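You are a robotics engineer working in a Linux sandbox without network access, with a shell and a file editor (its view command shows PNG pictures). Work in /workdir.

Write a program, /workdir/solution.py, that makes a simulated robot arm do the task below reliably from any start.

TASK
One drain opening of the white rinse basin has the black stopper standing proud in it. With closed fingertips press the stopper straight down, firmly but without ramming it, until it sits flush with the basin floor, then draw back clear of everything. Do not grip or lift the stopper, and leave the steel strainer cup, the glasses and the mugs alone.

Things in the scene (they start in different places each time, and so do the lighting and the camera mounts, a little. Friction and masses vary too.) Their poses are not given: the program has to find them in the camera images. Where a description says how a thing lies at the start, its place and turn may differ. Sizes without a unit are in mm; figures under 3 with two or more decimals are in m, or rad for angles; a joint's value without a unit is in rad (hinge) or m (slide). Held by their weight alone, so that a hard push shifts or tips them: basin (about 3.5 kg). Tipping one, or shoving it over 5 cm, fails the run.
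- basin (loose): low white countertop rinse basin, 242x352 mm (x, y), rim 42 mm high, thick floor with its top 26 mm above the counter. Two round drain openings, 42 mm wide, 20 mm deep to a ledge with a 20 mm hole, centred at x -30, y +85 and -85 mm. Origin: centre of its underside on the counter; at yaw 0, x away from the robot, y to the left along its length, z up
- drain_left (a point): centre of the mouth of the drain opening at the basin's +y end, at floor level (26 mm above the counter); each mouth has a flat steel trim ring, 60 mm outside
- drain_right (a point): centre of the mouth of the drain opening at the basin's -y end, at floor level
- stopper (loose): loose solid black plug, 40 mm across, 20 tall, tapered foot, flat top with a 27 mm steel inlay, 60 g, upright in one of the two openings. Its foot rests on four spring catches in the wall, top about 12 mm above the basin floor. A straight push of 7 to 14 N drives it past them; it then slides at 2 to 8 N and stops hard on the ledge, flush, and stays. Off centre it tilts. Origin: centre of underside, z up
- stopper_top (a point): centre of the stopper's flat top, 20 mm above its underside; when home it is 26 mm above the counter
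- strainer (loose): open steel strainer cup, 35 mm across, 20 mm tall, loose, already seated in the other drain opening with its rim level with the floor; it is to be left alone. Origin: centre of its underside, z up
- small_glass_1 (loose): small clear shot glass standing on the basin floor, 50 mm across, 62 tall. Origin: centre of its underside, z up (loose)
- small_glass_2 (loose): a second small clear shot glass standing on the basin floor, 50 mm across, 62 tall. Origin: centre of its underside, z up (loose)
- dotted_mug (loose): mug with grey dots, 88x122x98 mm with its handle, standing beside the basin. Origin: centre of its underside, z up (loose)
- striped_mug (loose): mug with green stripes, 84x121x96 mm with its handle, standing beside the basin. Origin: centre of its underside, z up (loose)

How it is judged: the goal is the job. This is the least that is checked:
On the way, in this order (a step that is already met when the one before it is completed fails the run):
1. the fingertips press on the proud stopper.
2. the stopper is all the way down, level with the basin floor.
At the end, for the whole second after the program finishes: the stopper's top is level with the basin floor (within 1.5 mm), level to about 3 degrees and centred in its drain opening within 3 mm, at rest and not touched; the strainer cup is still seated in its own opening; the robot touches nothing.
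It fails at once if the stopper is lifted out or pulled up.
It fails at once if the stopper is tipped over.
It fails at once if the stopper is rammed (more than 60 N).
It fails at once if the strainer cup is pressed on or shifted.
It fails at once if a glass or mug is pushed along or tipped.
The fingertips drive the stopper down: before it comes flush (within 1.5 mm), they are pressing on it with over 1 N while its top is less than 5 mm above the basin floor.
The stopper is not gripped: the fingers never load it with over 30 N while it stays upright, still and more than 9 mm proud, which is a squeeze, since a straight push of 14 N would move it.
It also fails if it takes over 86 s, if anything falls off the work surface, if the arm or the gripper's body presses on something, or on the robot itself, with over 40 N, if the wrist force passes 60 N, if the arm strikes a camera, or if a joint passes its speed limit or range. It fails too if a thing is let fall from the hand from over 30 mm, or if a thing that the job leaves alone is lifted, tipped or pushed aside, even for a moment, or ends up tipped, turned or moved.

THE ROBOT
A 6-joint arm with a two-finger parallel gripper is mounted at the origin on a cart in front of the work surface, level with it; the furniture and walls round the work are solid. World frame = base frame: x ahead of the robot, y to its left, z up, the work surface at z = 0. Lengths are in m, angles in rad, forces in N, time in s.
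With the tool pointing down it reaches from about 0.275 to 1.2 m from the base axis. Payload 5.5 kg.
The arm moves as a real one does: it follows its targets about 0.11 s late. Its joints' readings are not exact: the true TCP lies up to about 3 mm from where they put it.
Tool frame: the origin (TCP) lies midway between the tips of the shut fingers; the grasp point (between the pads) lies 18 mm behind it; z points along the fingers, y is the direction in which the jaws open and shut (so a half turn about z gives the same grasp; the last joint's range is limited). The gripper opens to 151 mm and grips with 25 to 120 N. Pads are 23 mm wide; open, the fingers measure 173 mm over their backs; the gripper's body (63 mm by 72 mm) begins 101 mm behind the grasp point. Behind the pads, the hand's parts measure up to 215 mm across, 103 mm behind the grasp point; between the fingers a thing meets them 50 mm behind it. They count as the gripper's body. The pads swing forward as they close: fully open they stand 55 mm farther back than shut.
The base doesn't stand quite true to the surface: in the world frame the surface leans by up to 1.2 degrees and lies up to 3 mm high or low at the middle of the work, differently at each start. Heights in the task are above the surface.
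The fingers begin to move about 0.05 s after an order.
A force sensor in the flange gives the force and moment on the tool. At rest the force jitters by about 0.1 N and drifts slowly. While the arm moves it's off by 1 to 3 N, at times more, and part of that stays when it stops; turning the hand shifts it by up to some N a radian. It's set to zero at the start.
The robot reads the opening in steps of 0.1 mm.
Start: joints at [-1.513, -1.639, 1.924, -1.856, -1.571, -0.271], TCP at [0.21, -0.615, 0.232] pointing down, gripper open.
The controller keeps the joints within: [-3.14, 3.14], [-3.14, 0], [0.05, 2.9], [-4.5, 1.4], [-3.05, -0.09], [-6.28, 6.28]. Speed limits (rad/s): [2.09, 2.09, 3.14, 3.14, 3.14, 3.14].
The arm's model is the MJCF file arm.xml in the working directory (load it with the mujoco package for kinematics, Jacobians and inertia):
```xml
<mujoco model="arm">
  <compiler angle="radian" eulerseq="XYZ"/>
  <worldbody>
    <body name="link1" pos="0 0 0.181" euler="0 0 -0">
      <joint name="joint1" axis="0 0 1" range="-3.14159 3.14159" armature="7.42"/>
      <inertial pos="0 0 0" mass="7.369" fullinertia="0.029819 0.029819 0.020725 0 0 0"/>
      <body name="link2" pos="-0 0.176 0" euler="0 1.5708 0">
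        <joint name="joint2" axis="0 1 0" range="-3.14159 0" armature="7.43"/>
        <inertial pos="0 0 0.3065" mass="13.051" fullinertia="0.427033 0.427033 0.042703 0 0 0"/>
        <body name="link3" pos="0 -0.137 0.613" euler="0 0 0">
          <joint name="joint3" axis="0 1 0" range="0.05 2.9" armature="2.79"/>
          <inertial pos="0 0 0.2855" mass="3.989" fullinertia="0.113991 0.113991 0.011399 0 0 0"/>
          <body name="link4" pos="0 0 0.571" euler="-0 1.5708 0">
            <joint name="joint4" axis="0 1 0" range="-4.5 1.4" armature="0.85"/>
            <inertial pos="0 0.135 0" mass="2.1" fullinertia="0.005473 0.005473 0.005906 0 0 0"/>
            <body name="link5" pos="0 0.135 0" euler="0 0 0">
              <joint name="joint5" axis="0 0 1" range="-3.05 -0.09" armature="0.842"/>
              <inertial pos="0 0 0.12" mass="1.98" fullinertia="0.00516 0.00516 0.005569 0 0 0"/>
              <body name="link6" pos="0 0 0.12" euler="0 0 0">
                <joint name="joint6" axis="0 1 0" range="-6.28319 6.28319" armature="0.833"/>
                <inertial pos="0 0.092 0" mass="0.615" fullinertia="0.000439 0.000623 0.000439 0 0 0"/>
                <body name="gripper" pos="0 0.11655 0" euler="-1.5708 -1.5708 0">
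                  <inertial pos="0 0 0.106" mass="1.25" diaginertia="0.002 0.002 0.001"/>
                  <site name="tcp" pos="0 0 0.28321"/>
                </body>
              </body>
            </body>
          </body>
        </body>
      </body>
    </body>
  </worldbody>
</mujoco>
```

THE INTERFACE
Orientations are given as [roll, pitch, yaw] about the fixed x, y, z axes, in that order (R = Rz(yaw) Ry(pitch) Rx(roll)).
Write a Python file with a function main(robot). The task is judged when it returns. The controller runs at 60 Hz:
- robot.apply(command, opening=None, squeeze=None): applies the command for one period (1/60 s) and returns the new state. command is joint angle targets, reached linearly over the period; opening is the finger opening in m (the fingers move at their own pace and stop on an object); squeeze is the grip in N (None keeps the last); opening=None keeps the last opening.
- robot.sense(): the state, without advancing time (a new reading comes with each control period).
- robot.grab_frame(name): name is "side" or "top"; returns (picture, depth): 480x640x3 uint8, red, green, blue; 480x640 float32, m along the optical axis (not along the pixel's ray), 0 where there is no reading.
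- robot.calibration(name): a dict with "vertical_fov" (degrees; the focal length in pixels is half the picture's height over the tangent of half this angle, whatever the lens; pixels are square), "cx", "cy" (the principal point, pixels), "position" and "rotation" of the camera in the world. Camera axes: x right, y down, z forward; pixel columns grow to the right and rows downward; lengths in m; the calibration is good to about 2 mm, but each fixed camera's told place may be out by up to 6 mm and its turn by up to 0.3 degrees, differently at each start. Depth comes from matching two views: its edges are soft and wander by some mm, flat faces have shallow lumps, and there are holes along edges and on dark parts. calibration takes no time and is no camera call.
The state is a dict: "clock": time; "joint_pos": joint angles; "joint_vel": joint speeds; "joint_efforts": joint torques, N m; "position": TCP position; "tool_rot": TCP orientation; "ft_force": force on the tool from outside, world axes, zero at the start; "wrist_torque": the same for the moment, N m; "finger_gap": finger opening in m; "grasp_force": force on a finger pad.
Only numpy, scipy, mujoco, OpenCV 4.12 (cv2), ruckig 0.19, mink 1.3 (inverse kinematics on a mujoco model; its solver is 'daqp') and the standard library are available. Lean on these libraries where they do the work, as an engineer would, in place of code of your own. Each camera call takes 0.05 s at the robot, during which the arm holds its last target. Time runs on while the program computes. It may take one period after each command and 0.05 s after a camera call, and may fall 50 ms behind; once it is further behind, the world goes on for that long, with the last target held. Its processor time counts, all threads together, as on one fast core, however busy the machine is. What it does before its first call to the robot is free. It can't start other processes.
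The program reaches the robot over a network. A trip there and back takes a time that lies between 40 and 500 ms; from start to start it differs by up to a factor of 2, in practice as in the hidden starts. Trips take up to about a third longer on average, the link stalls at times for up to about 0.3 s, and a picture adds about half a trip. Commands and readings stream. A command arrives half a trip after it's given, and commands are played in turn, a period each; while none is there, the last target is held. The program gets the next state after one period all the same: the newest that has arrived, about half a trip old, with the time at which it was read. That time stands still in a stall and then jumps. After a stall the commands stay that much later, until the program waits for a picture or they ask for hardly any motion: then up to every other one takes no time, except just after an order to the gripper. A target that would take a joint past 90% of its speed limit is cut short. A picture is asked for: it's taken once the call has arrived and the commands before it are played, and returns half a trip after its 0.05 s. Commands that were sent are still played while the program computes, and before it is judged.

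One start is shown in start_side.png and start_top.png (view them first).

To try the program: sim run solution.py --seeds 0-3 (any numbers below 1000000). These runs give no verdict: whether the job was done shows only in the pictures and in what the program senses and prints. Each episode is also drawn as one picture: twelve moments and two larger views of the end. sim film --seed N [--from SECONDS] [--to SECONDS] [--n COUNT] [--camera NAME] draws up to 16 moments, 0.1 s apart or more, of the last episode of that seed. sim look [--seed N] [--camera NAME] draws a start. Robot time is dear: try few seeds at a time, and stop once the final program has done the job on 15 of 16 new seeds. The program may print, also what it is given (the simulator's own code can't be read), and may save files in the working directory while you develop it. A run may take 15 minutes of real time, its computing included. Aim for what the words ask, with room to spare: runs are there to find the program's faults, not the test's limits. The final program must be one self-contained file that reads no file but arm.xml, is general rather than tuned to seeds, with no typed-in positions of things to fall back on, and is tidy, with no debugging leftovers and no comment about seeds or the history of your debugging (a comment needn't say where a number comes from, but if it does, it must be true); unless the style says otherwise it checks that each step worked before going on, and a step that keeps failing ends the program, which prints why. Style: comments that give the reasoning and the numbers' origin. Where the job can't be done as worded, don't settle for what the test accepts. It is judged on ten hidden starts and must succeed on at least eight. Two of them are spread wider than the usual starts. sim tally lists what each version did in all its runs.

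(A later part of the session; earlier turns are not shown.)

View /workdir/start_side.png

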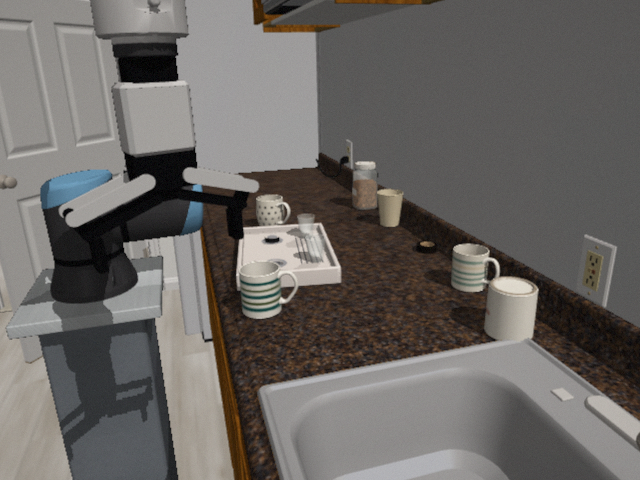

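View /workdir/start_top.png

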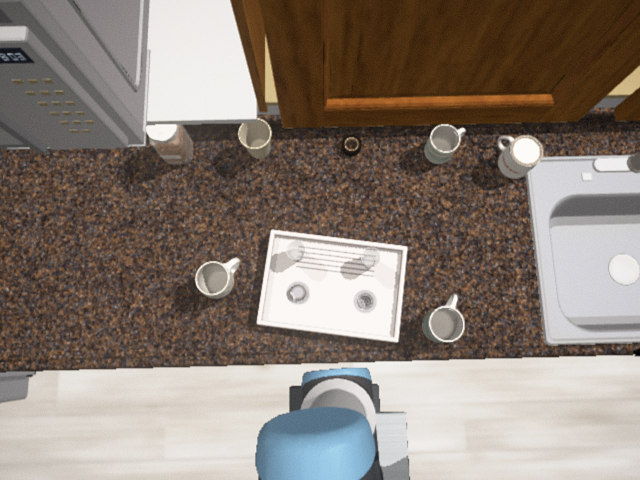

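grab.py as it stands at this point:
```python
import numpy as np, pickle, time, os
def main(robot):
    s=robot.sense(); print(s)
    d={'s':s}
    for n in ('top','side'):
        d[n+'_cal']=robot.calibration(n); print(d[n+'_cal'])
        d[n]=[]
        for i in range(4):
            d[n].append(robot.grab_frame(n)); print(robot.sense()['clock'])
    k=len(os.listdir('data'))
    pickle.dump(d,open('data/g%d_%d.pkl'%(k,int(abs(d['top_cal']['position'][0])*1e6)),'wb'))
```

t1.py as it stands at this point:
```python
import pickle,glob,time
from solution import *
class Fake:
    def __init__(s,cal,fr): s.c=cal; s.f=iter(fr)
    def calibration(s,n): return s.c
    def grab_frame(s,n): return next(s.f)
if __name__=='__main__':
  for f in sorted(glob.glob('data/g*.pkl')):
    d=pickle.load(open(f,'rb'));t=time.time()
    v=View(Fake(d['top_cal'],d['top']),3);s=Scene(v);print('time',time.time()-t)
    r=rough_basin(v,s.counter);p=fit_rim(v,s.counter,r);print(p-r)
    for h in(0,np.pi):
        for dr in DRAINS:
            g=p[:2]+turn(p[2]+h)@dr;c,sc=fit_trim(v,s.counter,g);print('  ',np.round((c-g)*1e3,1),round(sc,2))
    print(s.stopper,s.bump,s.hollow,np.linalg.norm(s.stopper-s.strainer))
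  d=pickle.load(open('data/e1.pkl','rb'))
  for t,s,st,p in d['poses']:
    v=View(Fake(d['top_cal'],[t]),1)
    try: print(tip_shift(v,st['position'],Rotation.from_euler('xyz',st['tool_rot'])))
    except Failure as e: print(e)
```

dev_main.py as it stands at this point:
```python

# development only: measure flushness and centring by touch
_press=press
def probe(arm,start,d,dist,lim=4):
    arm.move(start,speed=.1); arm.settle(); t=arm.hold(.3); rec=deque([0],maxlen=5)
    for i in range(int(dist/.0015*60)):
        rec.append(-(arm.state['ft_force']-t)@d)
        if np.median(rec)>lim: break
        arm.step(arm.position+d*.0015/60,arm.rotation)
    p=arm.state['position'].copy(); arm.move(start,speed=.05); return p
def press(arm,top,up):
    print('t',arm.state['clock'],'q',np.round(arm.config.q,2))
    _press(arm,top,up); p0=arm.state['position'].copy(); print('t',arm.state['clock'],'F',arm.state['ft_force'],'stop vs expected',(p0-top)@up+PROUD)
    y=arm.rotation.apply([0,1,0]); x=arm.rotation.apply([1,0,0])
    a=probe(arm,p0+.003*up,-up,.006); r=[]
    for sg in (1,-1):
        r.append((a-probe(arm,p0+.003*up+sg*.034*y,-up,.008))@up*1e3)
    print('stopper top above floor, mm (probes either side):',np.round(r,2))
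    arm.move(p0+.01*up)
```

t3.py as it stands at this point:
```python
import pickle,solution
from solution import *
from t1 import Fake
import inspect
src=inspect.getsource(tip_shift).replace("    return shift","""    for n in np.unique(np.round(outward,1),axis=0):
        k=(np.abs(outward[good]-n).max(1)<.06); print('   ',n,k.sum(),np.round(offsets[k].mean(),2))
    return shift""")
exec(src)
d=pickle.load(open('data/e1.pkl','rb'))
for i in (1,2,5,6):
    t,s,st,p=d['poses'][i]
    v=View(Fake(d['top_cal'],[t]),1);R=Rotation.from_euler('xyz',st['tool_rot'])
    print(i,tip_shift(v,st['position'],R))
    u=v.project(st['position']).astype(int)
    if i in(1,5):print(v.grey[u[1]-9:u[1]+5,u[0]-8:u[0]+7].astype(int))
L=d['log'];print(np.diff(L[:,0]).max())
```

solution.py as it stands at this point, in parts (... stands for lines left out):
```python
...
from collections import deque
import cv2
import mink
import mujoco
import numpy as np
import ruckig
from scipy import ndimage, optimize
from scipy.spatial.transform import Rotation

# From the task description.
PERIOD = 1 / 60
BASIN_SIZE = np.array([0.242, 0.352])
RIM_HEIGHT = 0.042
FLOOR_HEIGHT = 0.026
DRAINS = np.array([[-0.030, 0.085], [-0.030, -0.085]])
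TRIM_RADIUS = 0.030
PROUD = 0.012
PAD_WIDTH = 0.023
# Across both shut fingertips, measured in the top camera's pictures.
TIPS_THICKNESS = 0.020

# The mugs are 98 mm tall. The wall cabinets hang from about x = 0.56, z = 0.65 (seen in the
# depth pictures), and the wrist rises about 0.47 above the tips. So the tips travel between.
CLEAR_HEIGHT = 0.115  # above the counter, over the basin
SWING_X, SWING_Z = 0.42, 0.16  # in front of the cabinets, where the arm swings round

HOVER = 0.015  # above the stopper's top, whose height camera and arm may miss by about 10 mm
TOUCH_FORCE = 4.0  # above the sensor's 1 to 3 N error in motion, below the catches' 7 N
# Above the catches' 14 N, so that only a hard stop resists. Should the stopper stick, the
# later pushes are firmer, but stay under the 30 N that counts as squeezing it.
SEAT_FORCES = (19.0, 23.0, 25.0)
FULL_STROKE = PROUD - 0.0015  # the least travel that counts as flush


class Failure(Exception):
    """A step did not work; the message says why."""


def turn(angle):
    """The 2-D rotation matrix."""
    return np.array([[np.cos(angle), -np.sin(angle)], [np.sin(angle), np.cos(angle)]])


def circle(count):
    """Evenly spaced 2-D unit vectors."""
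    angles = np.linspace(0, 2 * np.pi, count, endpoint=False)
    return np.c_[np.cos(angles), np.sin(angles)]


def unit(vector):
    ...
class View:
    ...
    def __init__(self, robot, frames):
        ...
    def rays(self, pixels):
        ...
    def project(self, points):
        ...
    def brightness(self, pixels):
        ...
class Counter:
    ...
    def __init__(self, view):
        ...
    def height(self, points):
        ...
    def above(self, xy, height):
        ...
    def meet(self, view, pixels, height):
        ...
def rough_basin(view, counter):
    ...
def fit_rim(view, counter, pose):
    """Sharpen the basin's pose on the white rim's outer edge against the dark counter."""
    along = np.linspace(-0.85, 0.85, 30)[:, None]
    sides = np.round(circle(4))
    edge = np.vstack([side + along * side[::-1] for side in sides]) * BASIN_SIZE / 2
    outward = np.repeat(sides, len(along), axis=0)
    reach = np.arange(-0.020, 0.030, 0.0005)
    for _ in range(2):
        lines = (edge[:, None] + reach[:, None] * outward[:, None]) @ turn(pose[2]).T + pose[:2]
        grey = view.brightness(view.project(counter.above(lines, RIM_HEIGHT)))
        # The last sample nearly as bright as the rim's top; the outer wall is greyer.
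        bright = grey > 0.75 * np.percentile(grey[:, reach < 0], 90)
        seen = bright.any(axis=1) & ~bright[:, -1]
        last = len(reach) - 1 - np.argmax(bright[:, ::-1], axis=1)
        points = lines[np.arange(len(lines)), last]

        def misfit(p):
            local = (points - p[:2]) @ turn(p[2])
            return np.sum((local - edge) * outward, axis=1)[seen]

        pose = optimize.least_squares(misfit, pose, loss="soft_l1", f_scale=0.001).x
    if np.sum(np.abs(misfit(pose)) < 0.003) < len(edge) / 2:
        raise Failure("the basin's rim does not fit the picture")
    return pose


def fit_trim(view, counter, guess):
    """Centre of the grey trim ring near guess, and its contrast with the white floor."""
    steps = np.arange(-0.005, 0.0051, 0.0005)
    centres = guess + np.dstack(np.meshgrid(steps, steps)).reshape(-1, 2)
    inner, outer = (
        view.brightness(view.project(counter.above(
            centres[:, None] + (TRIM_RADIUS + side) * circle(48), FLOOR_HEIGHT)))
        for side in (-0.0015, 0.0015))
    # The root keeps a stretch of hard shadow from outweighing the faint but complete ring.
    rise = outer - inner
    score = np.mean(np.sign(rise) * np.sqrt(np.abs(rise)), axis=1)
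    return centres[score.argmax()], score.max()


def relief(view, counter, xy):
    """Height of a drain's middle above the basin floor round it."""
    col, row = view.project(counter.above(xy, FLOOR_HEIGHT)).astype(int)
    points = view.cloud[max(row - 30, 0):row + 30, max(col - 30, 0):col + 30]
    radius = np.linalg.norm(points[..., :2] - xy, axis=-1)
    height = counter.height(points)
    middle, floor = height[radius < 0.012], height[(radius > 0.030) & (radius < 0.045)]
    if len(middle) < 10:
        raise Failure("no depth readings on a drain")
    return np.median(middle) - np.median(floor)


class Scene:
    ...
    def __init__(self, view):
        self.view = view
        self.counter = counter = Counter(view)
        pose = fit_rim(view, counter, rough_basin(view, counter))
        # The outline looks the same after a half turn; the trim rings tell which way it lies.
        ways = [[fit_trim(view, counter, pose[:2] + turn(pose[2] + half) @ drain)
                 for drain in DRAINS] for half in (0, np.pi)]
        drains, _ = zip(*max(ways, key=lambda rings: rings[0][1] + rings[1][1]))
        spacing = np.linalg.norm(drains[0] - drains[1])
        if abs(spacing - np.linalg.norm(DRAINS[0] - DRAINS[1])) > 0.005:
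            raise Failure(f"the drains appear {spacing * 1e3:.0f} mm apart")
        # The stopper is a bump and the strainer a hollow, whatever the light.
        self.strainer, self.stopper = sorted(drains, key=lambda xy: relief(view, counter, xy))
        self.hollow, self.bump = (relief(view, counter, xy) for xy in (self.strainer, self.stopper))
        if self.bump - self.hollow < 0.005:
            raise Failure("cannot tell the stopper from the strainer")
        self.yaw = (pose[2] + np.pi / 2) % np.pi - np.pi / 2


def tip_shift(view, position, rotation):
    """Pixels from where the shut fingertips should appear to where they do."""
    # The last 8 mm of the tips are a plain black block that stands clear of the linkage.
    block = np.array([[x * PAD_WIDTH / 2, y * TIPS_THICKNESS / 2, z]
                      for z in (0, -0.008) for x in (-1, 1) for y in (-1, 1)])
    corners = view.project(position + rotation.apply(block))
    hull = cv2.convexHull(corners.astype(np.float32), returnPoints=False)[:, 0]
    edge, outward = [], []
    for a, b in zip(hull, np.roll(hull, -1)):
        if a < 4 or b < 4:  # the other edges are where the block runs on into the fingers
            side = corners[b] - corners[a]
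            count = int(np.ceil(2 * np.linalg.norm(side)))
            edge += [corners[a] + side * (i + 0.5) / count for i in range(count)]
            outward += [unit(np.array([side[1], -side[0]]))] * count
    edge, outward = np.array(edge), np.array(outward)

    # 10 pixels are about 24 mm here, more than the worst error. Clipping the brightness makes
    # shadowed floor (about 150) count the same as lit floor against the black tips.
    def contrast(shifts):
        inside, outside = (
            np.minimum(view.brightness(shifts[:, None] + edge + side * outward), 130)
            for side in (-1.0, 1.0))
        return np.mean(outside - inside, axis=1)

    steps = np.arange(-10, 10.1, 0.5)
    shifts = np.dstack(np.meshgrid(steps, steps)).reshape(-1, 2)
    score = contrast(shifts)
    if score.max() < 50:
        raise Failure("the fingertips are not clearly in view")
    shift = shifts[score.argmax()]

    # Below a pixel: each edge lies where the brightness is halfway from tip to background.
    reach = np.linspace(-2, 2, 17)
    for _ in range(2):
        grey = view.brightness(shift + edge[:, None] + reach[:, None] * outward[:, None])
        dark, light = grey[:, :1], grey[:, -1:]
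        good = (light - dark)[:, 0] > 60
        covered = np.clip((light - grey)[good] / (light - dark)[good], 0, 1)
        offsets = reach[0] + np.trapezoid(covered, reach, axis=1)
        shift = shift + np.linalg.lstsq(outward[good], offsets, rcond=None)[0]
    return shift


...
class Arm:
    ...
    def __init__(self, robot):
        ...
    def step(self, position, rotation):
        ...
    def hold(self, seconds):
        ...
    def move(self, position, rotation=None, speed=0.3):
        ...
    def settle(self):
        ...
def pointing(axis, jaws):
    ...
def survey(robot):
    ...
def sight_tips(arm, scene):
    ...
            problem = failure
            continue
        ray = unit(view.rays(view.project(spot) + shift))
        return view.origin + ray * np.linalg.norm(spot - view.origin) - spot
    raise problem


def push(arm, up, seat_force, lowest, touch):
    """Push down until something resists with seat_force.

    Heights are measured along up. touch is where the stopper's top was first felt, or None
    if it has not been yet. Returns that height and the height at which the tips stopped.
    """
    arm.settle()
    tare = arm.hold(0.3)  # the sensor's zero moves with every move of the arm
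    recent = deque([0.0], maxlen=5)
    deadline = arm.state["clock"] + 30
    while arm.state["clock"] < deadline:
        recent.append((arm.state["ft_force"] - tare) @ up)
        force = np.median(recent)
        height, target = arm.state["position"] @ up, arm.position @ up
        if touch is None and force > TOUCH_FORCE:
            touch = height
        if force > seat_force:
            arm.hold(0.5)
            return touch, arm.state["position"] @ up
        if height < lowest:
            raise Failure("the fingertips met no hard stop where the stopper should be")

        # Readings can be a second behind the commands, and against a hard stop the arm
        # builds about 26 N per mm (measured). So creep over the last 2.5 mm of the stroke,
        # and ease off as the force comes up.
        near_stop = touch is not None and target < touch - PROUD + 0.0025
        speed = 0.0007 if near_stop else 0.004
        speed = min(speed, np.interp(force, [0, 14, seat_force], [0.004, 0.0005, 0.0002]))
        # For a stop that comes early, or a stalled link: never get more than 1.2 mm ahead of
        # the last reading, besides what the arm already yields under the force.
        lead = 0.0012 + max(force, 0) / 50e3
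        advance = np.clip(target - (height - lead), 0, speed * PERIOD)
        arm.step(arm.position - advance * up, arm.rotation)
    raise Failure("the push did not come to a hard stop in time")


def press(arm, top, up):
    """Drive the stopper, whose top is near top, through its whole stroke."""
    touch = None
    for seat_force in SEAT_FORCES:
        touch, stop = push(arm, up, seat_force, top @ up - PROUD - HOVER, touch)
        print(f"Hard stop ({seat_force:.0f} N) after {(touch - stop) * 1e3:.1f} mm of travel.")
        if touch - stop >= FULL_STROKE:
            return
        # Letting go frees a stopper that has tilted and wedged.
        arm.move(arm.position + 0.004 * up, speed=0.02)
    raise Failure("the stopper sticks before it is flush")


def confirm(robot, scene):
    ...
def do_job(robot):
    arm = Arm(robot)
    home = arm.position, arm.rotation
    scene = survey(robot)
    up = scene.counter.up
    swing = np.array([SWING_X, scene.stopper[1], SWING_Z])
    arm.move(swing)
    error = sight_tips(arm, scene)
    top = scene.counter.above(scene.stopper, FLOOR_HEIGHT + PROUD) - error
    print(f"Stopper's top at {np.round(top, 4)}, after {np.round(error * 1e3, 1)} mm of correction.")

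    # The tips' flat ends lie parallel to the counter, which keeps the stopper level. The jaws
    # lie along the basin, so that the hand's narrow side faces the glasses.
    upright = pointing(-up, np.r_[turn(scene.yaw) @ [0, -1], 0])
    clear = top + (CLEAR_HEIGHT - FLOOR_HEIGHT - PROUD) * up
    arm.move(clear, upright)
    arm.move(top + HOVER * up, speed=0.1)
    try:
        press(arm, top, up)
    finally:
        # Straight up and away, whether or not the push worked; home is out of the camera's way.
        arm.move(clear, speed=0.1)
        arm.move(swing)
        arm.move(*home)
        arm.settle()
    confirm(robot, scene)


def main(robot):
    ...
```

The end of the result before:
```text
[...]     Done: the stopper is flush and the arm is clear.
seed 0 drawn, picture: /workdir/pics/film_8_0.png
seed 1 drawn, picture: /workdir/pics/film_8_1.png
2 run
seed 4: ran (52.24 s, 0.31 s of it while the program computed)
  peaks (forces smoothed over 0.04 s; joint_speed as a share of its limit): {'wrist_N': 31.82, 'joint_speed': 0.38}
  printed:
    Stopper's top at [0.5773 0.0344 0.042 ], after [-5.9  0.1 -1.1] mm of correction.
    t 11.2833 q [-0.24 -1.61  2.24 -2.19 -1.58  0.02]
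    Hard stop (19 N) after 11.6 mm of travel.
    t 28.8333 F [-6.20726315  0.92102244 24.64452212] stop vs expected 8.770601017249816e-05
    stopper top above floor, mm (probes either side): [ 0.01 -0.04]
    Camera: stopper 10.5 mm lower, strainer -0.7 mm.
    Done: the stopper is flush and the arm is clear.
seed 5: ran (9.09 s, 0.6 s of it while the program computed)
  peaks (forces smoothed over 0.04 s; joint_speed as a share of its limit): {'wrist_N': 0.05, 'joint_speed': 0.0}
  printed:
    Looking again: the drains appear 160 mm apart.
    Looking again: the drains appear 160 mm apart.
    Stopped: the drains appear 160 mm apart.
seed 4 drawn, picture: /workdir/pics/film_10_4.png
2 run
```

```bash
cd /workdir; cat > grab.py <<'E'
import numpy as np, pickle
def main(robot):
    d={'top_cal':robot.calibration('top'),'top':[robot.grab_frame('top') for i in range(3)]}
    pickle.dump(d,open('data/gx_%d.pkl'%(int(abs(d['top_cal']['position'][0])*1e6)),'wb'))
E
sim run grab.py --seeds 5-16 | grep -c ran
cat > t5.py <<'E'
import pickle,glob
from solution import *
from t1 import Fake
ims=[]
for f in sorted(glob.glob('data/g*.pkl')):
    d=pickle.load(open(f,'rb'))
    v=View(Fake(d['top_cal'],d['top']),3);c=Counter(v);r=rough_basin(v,c);p=fit_rim(v,c,r)
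    g=np.dstack(np.meshgrid(np.linspace(.16,-.16,384),np.linspace(.22,-.22,528),indexing='ij'))
    im=cv2.cvtColor(v.brightness(v.project(c.above(g@turn(p[2]).T+p[:2],FLOOR_HEIGHT))).astype('u1'),cv2.COLOR_GRAY2BGR)
    out=[]
    for dr in DRAINS:
        g=p[:2]+turn(p[2])@dr;cc,sc=fit_trim(v,c,g);out+=[np.round((cc-g)*1e3,1),round(float(sc),1),round(float(relief(v,c,cc))*1e3,1)]
        x,y=(cc-p[:2])@turn(p[2]);cv2.circle(im,(int((.22-y)*1200),int((.16-x)*1200)),36,(0,0,255),1)
    print(f,np.round(p,3),np.round(p-r,3),*out);ims.append(im)
while len(ims)%4: ims.append(ims[0]*0)
cv2.imwrite('v.png',np.vstack([np.hstack(ims[i:i+4]) for i in range(0,len(ims),4)]))
E
python t5.py
```

View /workdir/v.png

```text
12
data/g0_303292.pkl [ 0.623  0.    -0.245] [0.003 0.    0.017] [1. 0.] 4.1 -14.3 [0.5 0. ] 4.2 5.3
data/g1_322520.pkl [ 0.539 -0.138 -0.294] [-0.001 -0.003  0.02 ] [ 0.5 -0.5] 3.3 -13.1 [ 0.5 -0.5] 3.5 3.0
data/g2_296375.pkl [ 0.565 -0.009  0.051] [-0.     0.001 -0.001] [ 1.  -0.5] 3.5 -15.1 [0.5 0. ] 3.7 8.0
data/g3_344034.pkl [0.576 0.207 0.269] [ 0.001 -0.003  0.007] [-0.5  1. ] 4.9 -14.4 [0. 0.] 4.7 8.7
data/gx_285067.pkl [ 0.564  0.169 -0.196] [ 0.004 -0.001  0.013] [-5. -5.] 1.4 -15.2 [-5. -5.] 1.4 -2.4
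data/gx_285849.pkl [0.499 0.054 0.219] [-0.001 -0.001  0.01 ] [0.5 0. ] 4.5 9.5 [ 1. -0.] 3.7 -16.3
data/gx_288975.pkl [ 0.488 -0.084 -0.282] [ 0.003  0.001 -0.02 ] [ 0.5 -0.5] 4.3 8.1 [ 0. -1.] 3.6 -12.1
data/gx_297161.pkl [ 0.535 -0.007 -0.272] [ 0.005 -0.002 -0.01 ] [-5. -5.] 1.4 -0.4 [-5.  5.] 0.9 -16.1
data/gx_298949.pkl [ 0.46   0.068 -0.132] [ 0.    -0.002  0.025] [-5. -5.] 1.6 0.8 [-5.  5.] 1.1 -14.1
data/gx_300086.pkl [ 0.609  0.022 -0.091] [0.004 0.002 0.013] [0. 0.] 1.7 -15.3 [-5.  5.] 1.8 4.6
data/gx_306764.pkl [0.465 0.018 0.171] [ 0.    -0.002  0.014] [-5. -5.] 1.1 1.8 [-5.  5.] 0.8 -14.9
data/gx_310637.pkl [ 0.504 -0.03  -0.162] [ 0.004  0.    -0.005] [ 0.5 -0. ] 3.1 -17.0 [0.5 0. ] 3.2 6.0
data/gx_314383.pkl [ 0.521 -0.149  0.164] [0.001 0.001 0.007] [-5.  5.] 1.8 -2.2 [ 0.  -0.5] 2.3 -13.0
data/gx_325744.pkl [ 0.512 -0.056 -0.073] [ 0.002 -0.001 -0.02 ] [-5.  5.] 1.0 5.7 [-5.  5.] 1.0 -16.3
data/gx_329704.pkl [ 0.536  0.026 -0.212] [ 0.001  0.001 -0.003] [0.5 1. ] 3.7 -14.7 [ 0.5 -0. ] 3.2 6.3
data/gx_337847.pkl [ 0.603  0.133 -0.144] [ 0.003 -0.002  0.013] [1.  0.5] 2.8 -14.1 [ 0. -0.] 2.3 5.7
```

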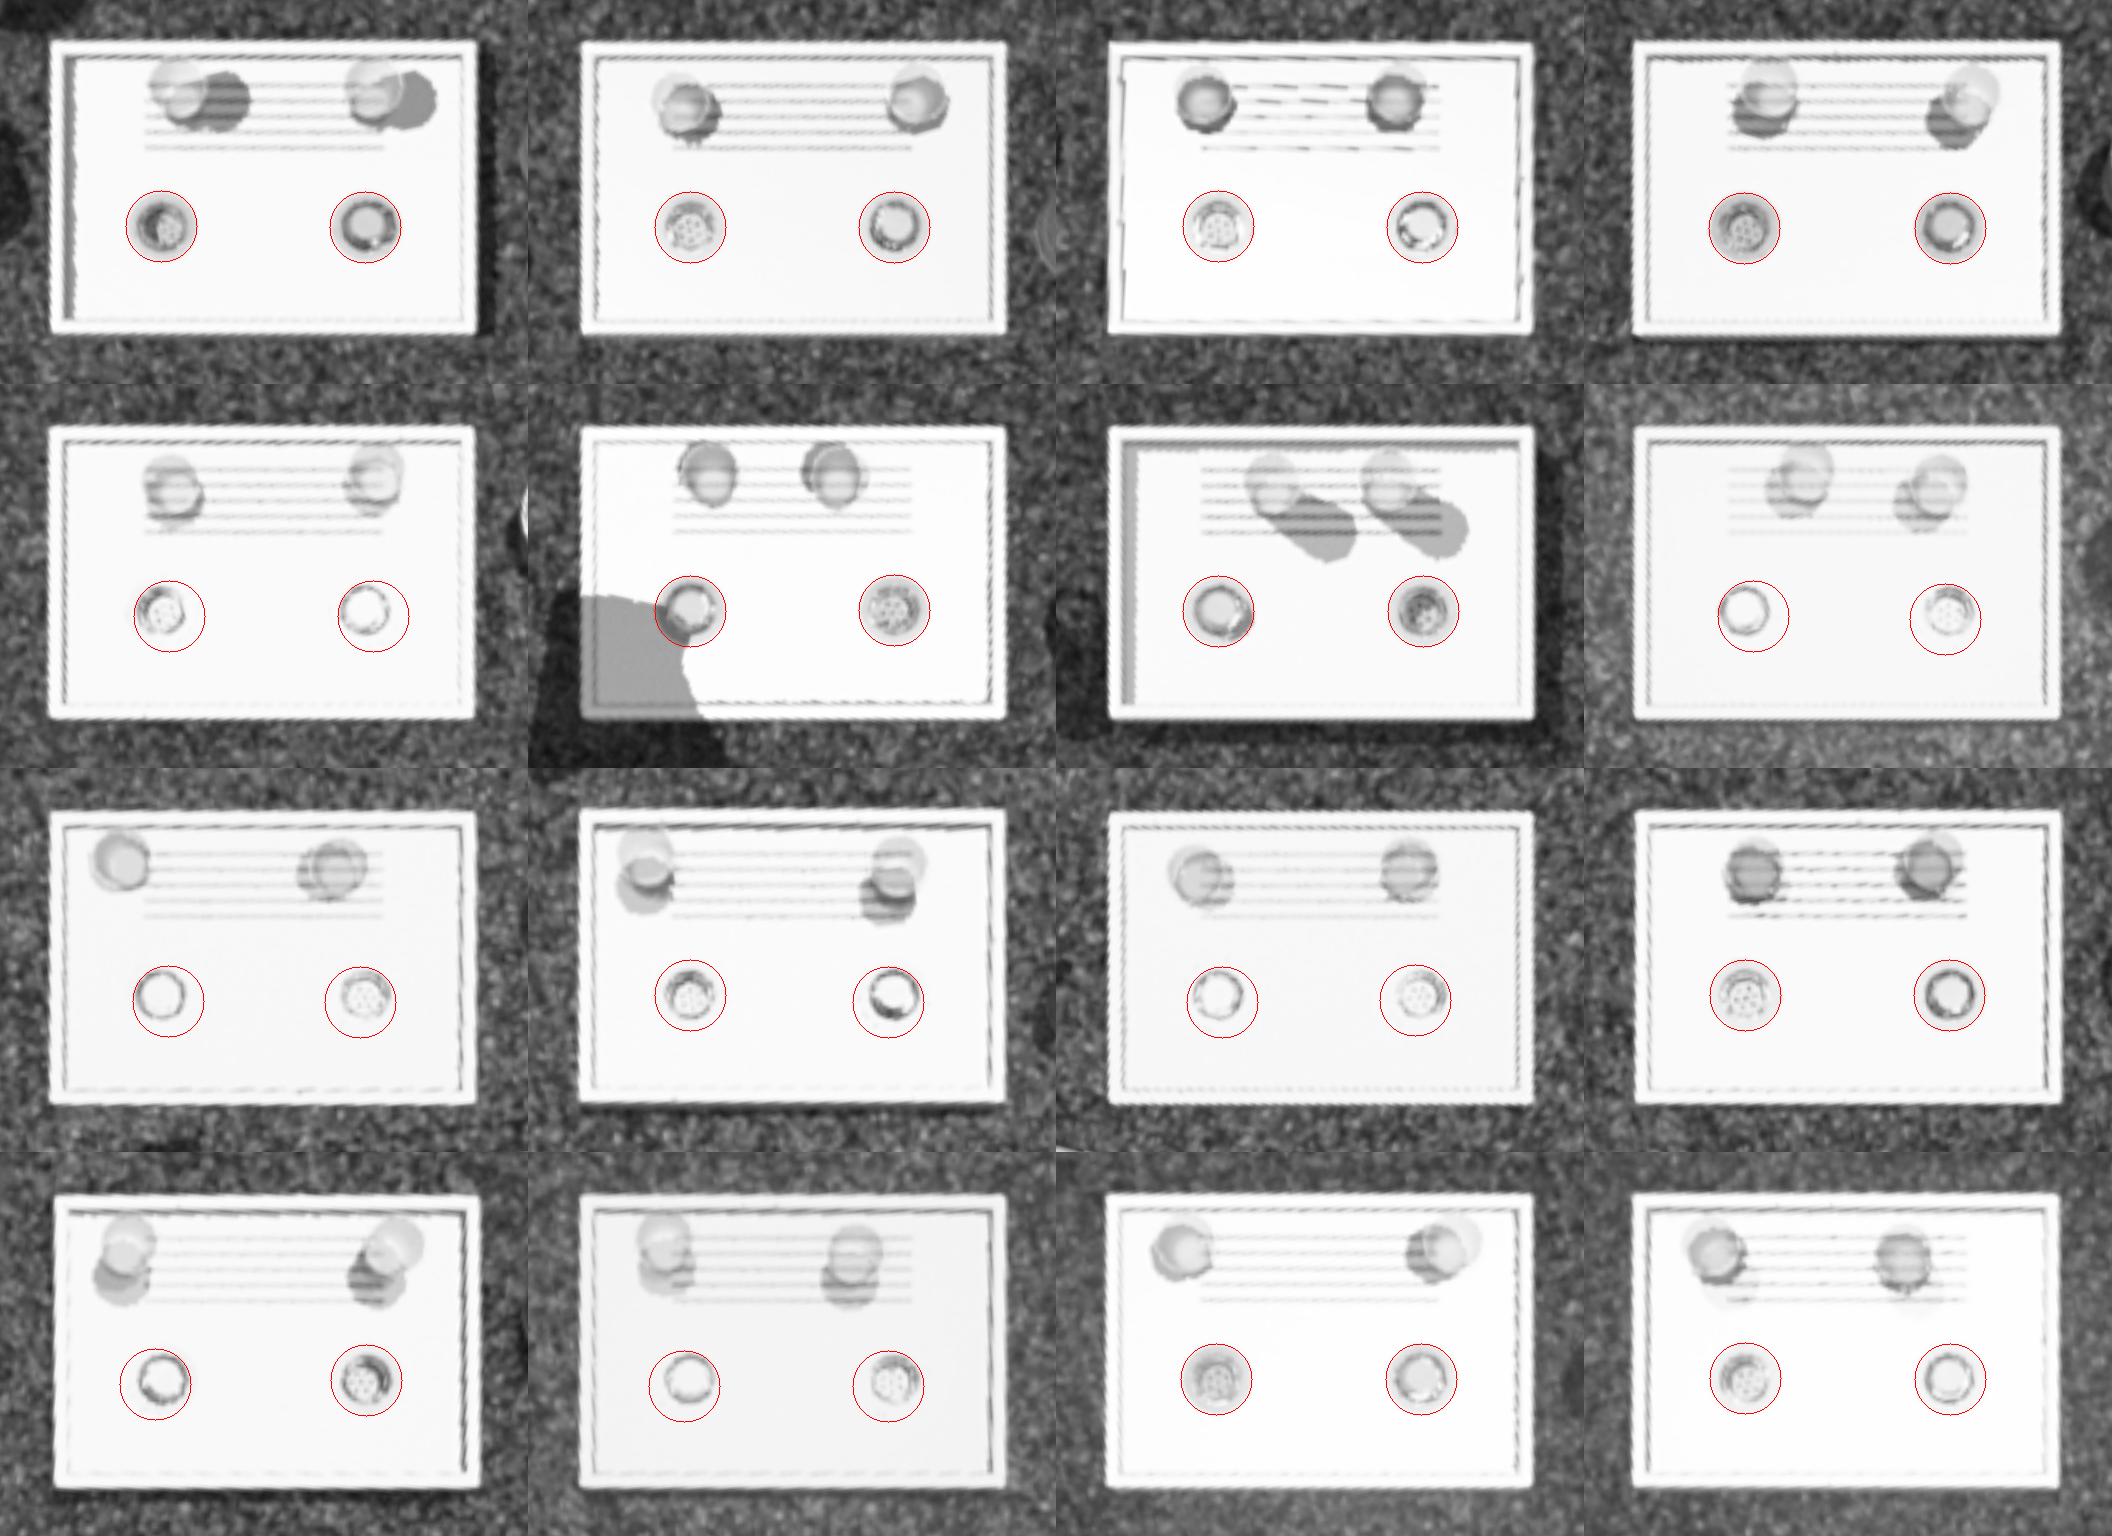

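```bash
cd /workdir; python - <<'E'
s=open('solution.py').read()
def rep(a,b):
    global s
    assert s.count(a)==1,a
    s=s.replace(a,b)
a=s.index('def fit_trim'); b=s.index('def relief'); s=s[:a]+s[b:]
a=s.index('def circle'); b=s.index('def unit'); s=s[:a]+s[b:]
rep('np.round(circle(4))','np.array([[1, 0], [0, 1], [-1, 0], [0, -1]])')
rep('TRIM_RADIUS = 0.030\n','')
a=s.index('        # The outline looks the same'); b=s.index('        self.yaw = (pose')
s=s[:a]+'''        # The drains are placed from the rim, since glare can wash out their steel trim. The
        # stopper is a bump and the strainer a hollow, whatever the light; the hollow also
        # tells which way round the basin lies, as its outline is the same after a half turn.
        ways = [sorted((relief(view, counter, xy), *xy) for xy in pose[:2] + drains @ turn(pose[2]).T)
                for drains in (DRAINS, -DRAINS)]
        low, high = np.array(min(ways))
        self.hollow, self.strainer = low[0], low[1:]
        self.bump, self.stopper = high[0], high[1:]
        # Depth lumps are about 3 mm; the two drains read some 15 to 25 mm apart.
        if self.hollow > -0.005 or self.bump - self.hollow < 0.008:
            raise Failure("cannot tell the stopper from the strainer")
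'''+s[b:]
rep("HOVER = 0.015  # above the stopper's top, whose height camera and arm may miss by about 10 mm",
    "HOVER = 0.020  # above the stopper's top, whose height camera and arm may miss by over 10 mm")
rep("(19.0, 23.0, 25.0)","(17.0, 21.0, 24.0)")
rep('''def push(arm, up, seat_force, lowest, touch):
    """Push down until something resists with seat_force.
''','''def push(arm, up, approach, seat_force, lowest, touch):
    """Close in along approach, then push straight down until something resists with seat_force.
''')
rep('''        arm.step(arm.position - advance * up, arm.rotation)''','''        arm.step(arm.position - advance * (approach if touch is None else up), arm.rotation)''')
rep("def press(arm, top, up):","def press(arm, top, up, approach):")
rep("push(arm, up, seat_force, top","push(arm, up, approach, seat_force, top")
rep('''    arm.move(top + HOVER * up, speed=0.1)
''','''    # The stopper is surely on the camera's line of sight, but its distance is less sure. Coming
    # down that line until the first touch, the tips meet its centre at whatever height.
    approach = scene.view.origin - error - top
    approach /= approach @ up
    arm.move(top + HOVER * approach, speed=0.1)
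''')
rep("        press(arm, top, up)","        press(arm, top, up, approach)")
rep('''            arm.hold(0.5)
''','''            arm.hold(0.2)
''')
rep('arm.state["clock"] + 30','arm.state["clock"] + 45')
open('solution.py','w').write(s)
E
cat > t5.py <<'E'
import pickle,glob
from solution import *
from t1 import Fake
A=np.linspace(0,2*np.pi,48,endpoint=False);C=np.c_[np.cos(A),np.sin(A)]
for f in sorted(glob.glob('data/g*.pkl')):
    d=pickle.load(open(f,'rb'))
    v=View(Fake(d['top_cal'],d['top']),3);s=Scene(v);c=s.counter
    st=np.arange(-.005,.0051,.00025);cs=s.stopper+np.dstack(np.meshgrid(st,st)).reshape(-1,2)
    b=lambda r:v.brightness(v.project(c.above(cs[:,None]+r*C,.038)))
    r=b(.012)-b(.0165); sc=(np.sign(r)*abs(r)**.5).mean(1);r=b(.023)-b(.0185); sc+=(np.sign(r)*abs(r)**.5).mean(1)
    print(f,np.round(s.stopper,3),np.round((cs[sc.argmax()]-s.stopper)*1e3,1),np.round([s.bump*1e3,s.hollow*1e3],1))
E
python t5.py
```

```text
data/g0_303292.pkl [ 0.573 -0.075] [-1.  -1.5] [  5.2 -14.5]
data/g1_322520.pkl [ 0.486 -0.21 ] [0.8 0.8] [  2.9 -13.2]
data/g2_296375.pkl [ 0.539 -0.096] [-0.2  0.3] [  8.  -15.1]
data/g3_344034.pkl [0.57  0.117] [-1.8 -1.5] [  8.7 -14.4]
data/gx_285067.pkl [0.518 0.091] [-0.2 -0.3] [  4.  -17.2]
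data/gx_285849.pkl [0.451 0.131] [ 1.8 -1.5] [  9.4 -16.2]
data/gx_288975.pkl [0.483 0.006] [-2.2 -2. ] [  8.  -12.5]
data/gx_297161.pkl [0.529 0.083] [-0.5  0.3] [  4.1 -17.5]
data/gx_298949.pkl [0.442 0.156] [-0.7 -0.3] [  6.1 -14.9]
data/gx_300086.pkl [ 0.571 -0.06 ] [-0.5  0. ] [  7.  -15.3]
data/gx_306764.pkl [0.421 0.096] [-0.2 -0.5] [  7.7 -15.7]
data/gx_310637.pkl [ 0.46  -0.109] [-0.2  0.3] [  6. -17.]
data/gx_314383.pkl [ 0.477 -0.07 ] [-0.7  0. ] [  4.1 -13.5]
data/gx_325744.pkl [0.488 0.031] [-0.5  0. ] [  8. -17.]
data/gx_329704.pkl [ 0.489 -0.051] [-0.5  0.3] [  6.4 -14.5]
data/gx_337847.pkl [0.561 0.053] [-2.2  0.3] [  5.7 -13.8]
```

```bash
cd /workdir; sed -i 's/def press(arm,top,up):/def press(arm,top,up,ap):/; s/_press(arm,top,up);/_press(arm,top,up,ap);/' dev_main.py; cat solution.py dev_main.py | sed 's/^    shift = shifts\[score.argmax()\]/&; print("score",score.max())/' > dev.py; sim run dev.py --seeds 5-8
```

```text
seed 5: ran (49.16 s, 0.16 s of it while the program computed)
  peaks (forces smoothed over 0.04 s; joint_speed as a share of its limit): {'wrist_N': 39.21, 'joint_speed': 0.56}
  printed:
    score 90.93285891042257
    Stopper's top at [0.4425 0.1564 0.0313], after [-0.7 -0.2 -0.1] mm of correction.
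    t 11.2917 q [-0.06 -1.84  2.44 -2.17 -1.55  0.07]
    Hard stop (17 N) after 11.9 mm of travel.
    t 26.1083 F [-12.63889884  -3.77369639  22.5364909 ] stop vs expected 0.008858837564456051
    stopper top above floor, mm (probes either side): [ 0.02 -0.03]
    Camera: stopper 8.6 mm lower, strainer +0.2 mm.
    Done: the stopper is flush and the arm is clear.
seed 6: ran (15.42 s, 0.21 s of it while the program computed)
  peaks (forces smoothed over 0.04 s; joint_speed as a share of its limit): {'wrist_N': 1.32, 'joint_speed': 0.42}
  printed:
    Stopped: the fingertips are not clearly in view.
seed 7: ran (48.58 s, 0.21 s of it while the program computed)
  peaks (forces smoothed over 0.04 s; joint_speed as a share of its limit): {'wrist_N': 35.78, 'joint_speed': 0.31}
  printed:
    score 92.19003107953074
    Stopper's top at [ 0.4596 -0.1093  0.0321], after [0.8 0.3 0.1] mm of correction.
    t 10.45 q [-0.63 -1.84  2.43 -2.17 -1.55 -0.47]
    Hard stop (17 N) after 12.0 mm of travel.
    t 26.6 F [-9.72067531  5.20206553 20.34374263] stop vs expected 0.00477944464505996
    stopper top above floor, mm (probes either side): [-0.04  0.03]
    Camera: stopper 10.3 mm lower, strainer -0.6 mm.
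    Done: the stopper is flush and the arm is clear.
seed 8: ran (58.58 s, 0.2 s of it while the program computed)
  peaks (forces smoothed over 0.04 s; joint_speed as a share of its limit): {'wrist_N': 44.68, 'joint_speed': 0.52}
  printed:
    score 92.15389302099817
    Stopper's top at [0.4218 0.0988 0.0429], after [-0.9 -2.6  0. ] mm of correction.
    t 12.2083 q [-0.18 -1.92  2.46 -2.1  -1.57 -0.35]
    Hard stop (17 N) after 11.4 mm of travel.
    t 34.4917 F [-2.00917818  1.6929987  22.06115438] stop vs expected -0.003156882593963019
    stopper top above floor, mm (probes either side): [-0.02 -0.02]
    Camera: stopper 11.6 mm lower, strainer -1.2 mm.
    Done: the stopper is flush and the arm is clear.
seed 5 drawn, picture: /workdir/pics/film_26_5.png
seed 6 drawn, picture: /workdir/pics/film_26_6.png
seed 7 drawn, picture: /workdir/pics/film_26_7.png
seed 8 drawn, picture: /workdir/pics/film_26_8.png
4 run
```

```bash
cd /workdir; cat solution.py > e3.py; cat >> e3.py <<'E'
import pickle
_ts=tip_shift; rec=[]
def tip_shift(v,p,r):
    rec.append((v.grey,v.project(p),p)); pickle.dump(rec,open('data/e3.pkl','wb')); return _ts(v,p,r)
E
sim run e3.py --seeds 6; python - <<'E'
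import pickle,cv2,numpy as np
o=[]
for g,u,p in pickle.load(open('/workdir/data/e3.pkl','rb')):
    print(p);u=u.astype(int);im=cv2.cvtColor(g.astype('u1'),cv2.COLOR_GRAY2BGR);im[u[1],u[0]]=(0,0,255)
    o.append(np.vstack([im,cv2.resize(im[u[1]-30:u[1]+30,u[0]-40:u[0]+40],None,fx=8,fy=8,interpolation=0)]))
cv2.imwrite('/workdir/v.png',np.hstack(o))
E
```

View /workdir/v.png

```text
seed 6: ran (15.42 s, 0.21 s of it while the program computed)
  peaks (forces smoothed over 0.04 s; joint_speed as a share of its limit): {'wrist_N': 1.32, 'joint_speed': 0.42}
  printed:
    Stopped: the fingertips are not clearly in view.
seed 6 drawn, picture: /workdir/pics/film_27_6.png
1 run
[ 0.47155646 -0.04876912  0.11819361]
[ 0.47155646 -0.04876912  0.11819361]
[ 0.47155646 -0.04876912  0.11819361]
```

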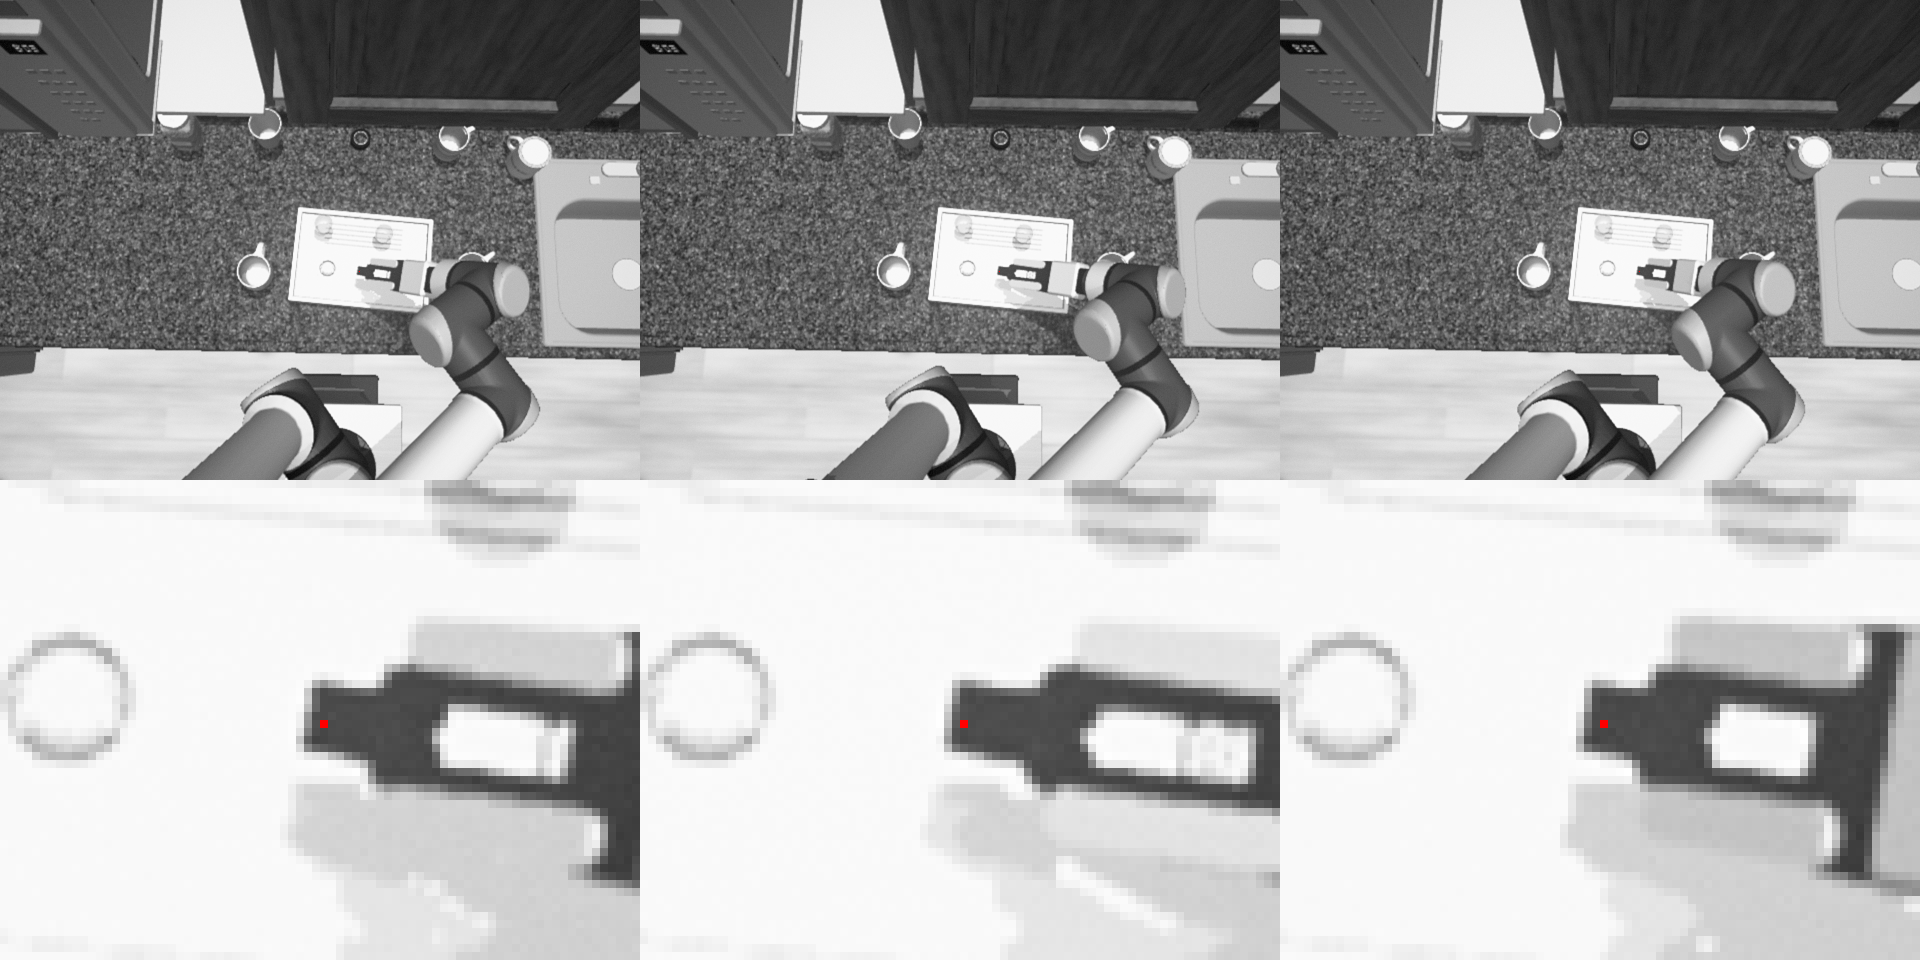

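```bash
cd /workdir; python - <<'E'
s=open('solution.py').read()
a=s.index('    # 10 pixels are about'); b=s.index('    # Below a pixel')
s=s[:a]+'''    # Search 10 pixels each way: about 24 mm here, more than the worst error.
    steps = np.arange(-10, 10.1, 0.5)
    shifts = np.dstack(np.meshgrid(steps, steps)).reshape(-1, 2)
    inside, outside = (view.brightness(shifts[:, None] + edge + side * outward) for side in (-1, 1))
    # Glare can turn the black tips grey, so brightness is judged between the local extremes.
    # Clipping it at 60% makes shadowed floor count about the same as lit floor.
    black, white = np.percentile(inside, [3, 97])
    span = white - black
    ceiling = black + 0.6 * span
    score = np.mean(np.minimum(outside, ceiling) - np.minimum(inside, ceiling), axis=1)
    if span < 40 or score.max() < 0.3 * span:
        raise Failure("the fingertips are not clearly in view")
    shift = shifts[score.argmax()]

'''+s[b:]
s=s.replace("good = (light - dark)[:, 0] > 60","good = (light - dark)[:, 0] > 0.25 * span")
open('solution.py','w').write(s)
E
cat > t3.py <<'E'
import pickle,inspect
from solution import *
from t1 import Fake
exec(inspect.getsource(tip_shift).replace("    if span < 40","    print(round(span),round(score.max()/span,2),end=' ')\n    if span < 40"))
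d=pickle.load(open('data/e1.pkl','rb'))
for t,s,st,p in d['poses']:
  for lift in (0,70,140):
    v=View(Fake(d['top_cal'],[t]),1); v.grey=lift+v.grey*(1-lift/255)
    try: print(tip_shift(v,st['position'],Rotation.from_euler('xyz',st['tool_rot'])).round(2),end=' | ')
    except Failure as e: print('none',end=' | ')
  print()
E
python t3.py; sim run solution.py --seeds 6; sim run solution.py --seeds 8
```

```text
41 0.17 none | 30 0.17 none | 18 0.17 none | 
244 0.39 [-1.12 -1.19] | 177 0.39 [-1.12 -1.19] | 110 0.39 [-1.12 -1.19] | 
241 0.5 [-0.35 -2.2 ] | 175 0.5 [-0.35 -2.2 ] | 109 0.5 [-0.35 -2.2 ] | 
233 0.33 [-1.   -1.52] | 169 0.33 [-1.   -1.52] | 105 0.33 [-1.   -1.52] | 
235 0.31 [-1.04 -1.55] | 170 0.31 [-1.04 -1.55] | 106 0.31 [-1.04 -1.55] | 
240 0.48 [-0.4  -2.27] | 174 0.48 [-0.4  -2.27] | 108 0.48 [-0.4  -2.27] | 
244 0.55 [-1.1  -1.25] | 177 0.55 [-1.1  -1.25] | 110 0.55 [-1.1  -1.25] | 
41 0.23 none | 30 0.23 none | 18 0.23 none | 
seed 6: ran (39.85 s, 0.21 s of it while the program computed)
  peaks (forces smoothed over 0.04 s; joint_speed as a share of its limit): {'wrist_N': 27.51, 'joint_speed': 0.42}
  printed:
    Stopper's top at [0.4872 0.0329 0.0407], after [ 0.9 -2.1  0.2] mm of correction.
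    Hard stop (17 N) after 11.7 mm of travel.
    Camera: stopper 10.0 mm lower, strainer -1.5 mm.
    Done: the stopper is flush and the arm is clear.
seed 6 drawn, picture: /workdir/pics/film_28_6.png
1 run
seed 8: ran (44.31 s, 0.2 s of it while the program computed)
  peaks (forces smoothed over 0.04 s; joint_speed as a share of its limit): {'wrist_N': 28.72, 'joint_speed': 0.52}
  printed:
    Stopper's top at [0.4217 0.0988 0.0429], after [-0.7 -2.6  0. ] mm of correction.
    Hard stop (17 N) after 11.4 mm of travel.
    Camera: stopper 13.1 mm lower, strainer -1.0 mm.
    Done: the stopper is flush and the arm is clear.
seed 8 drawn, picture: /workdir/pics/film_29_8.png
1 run
```

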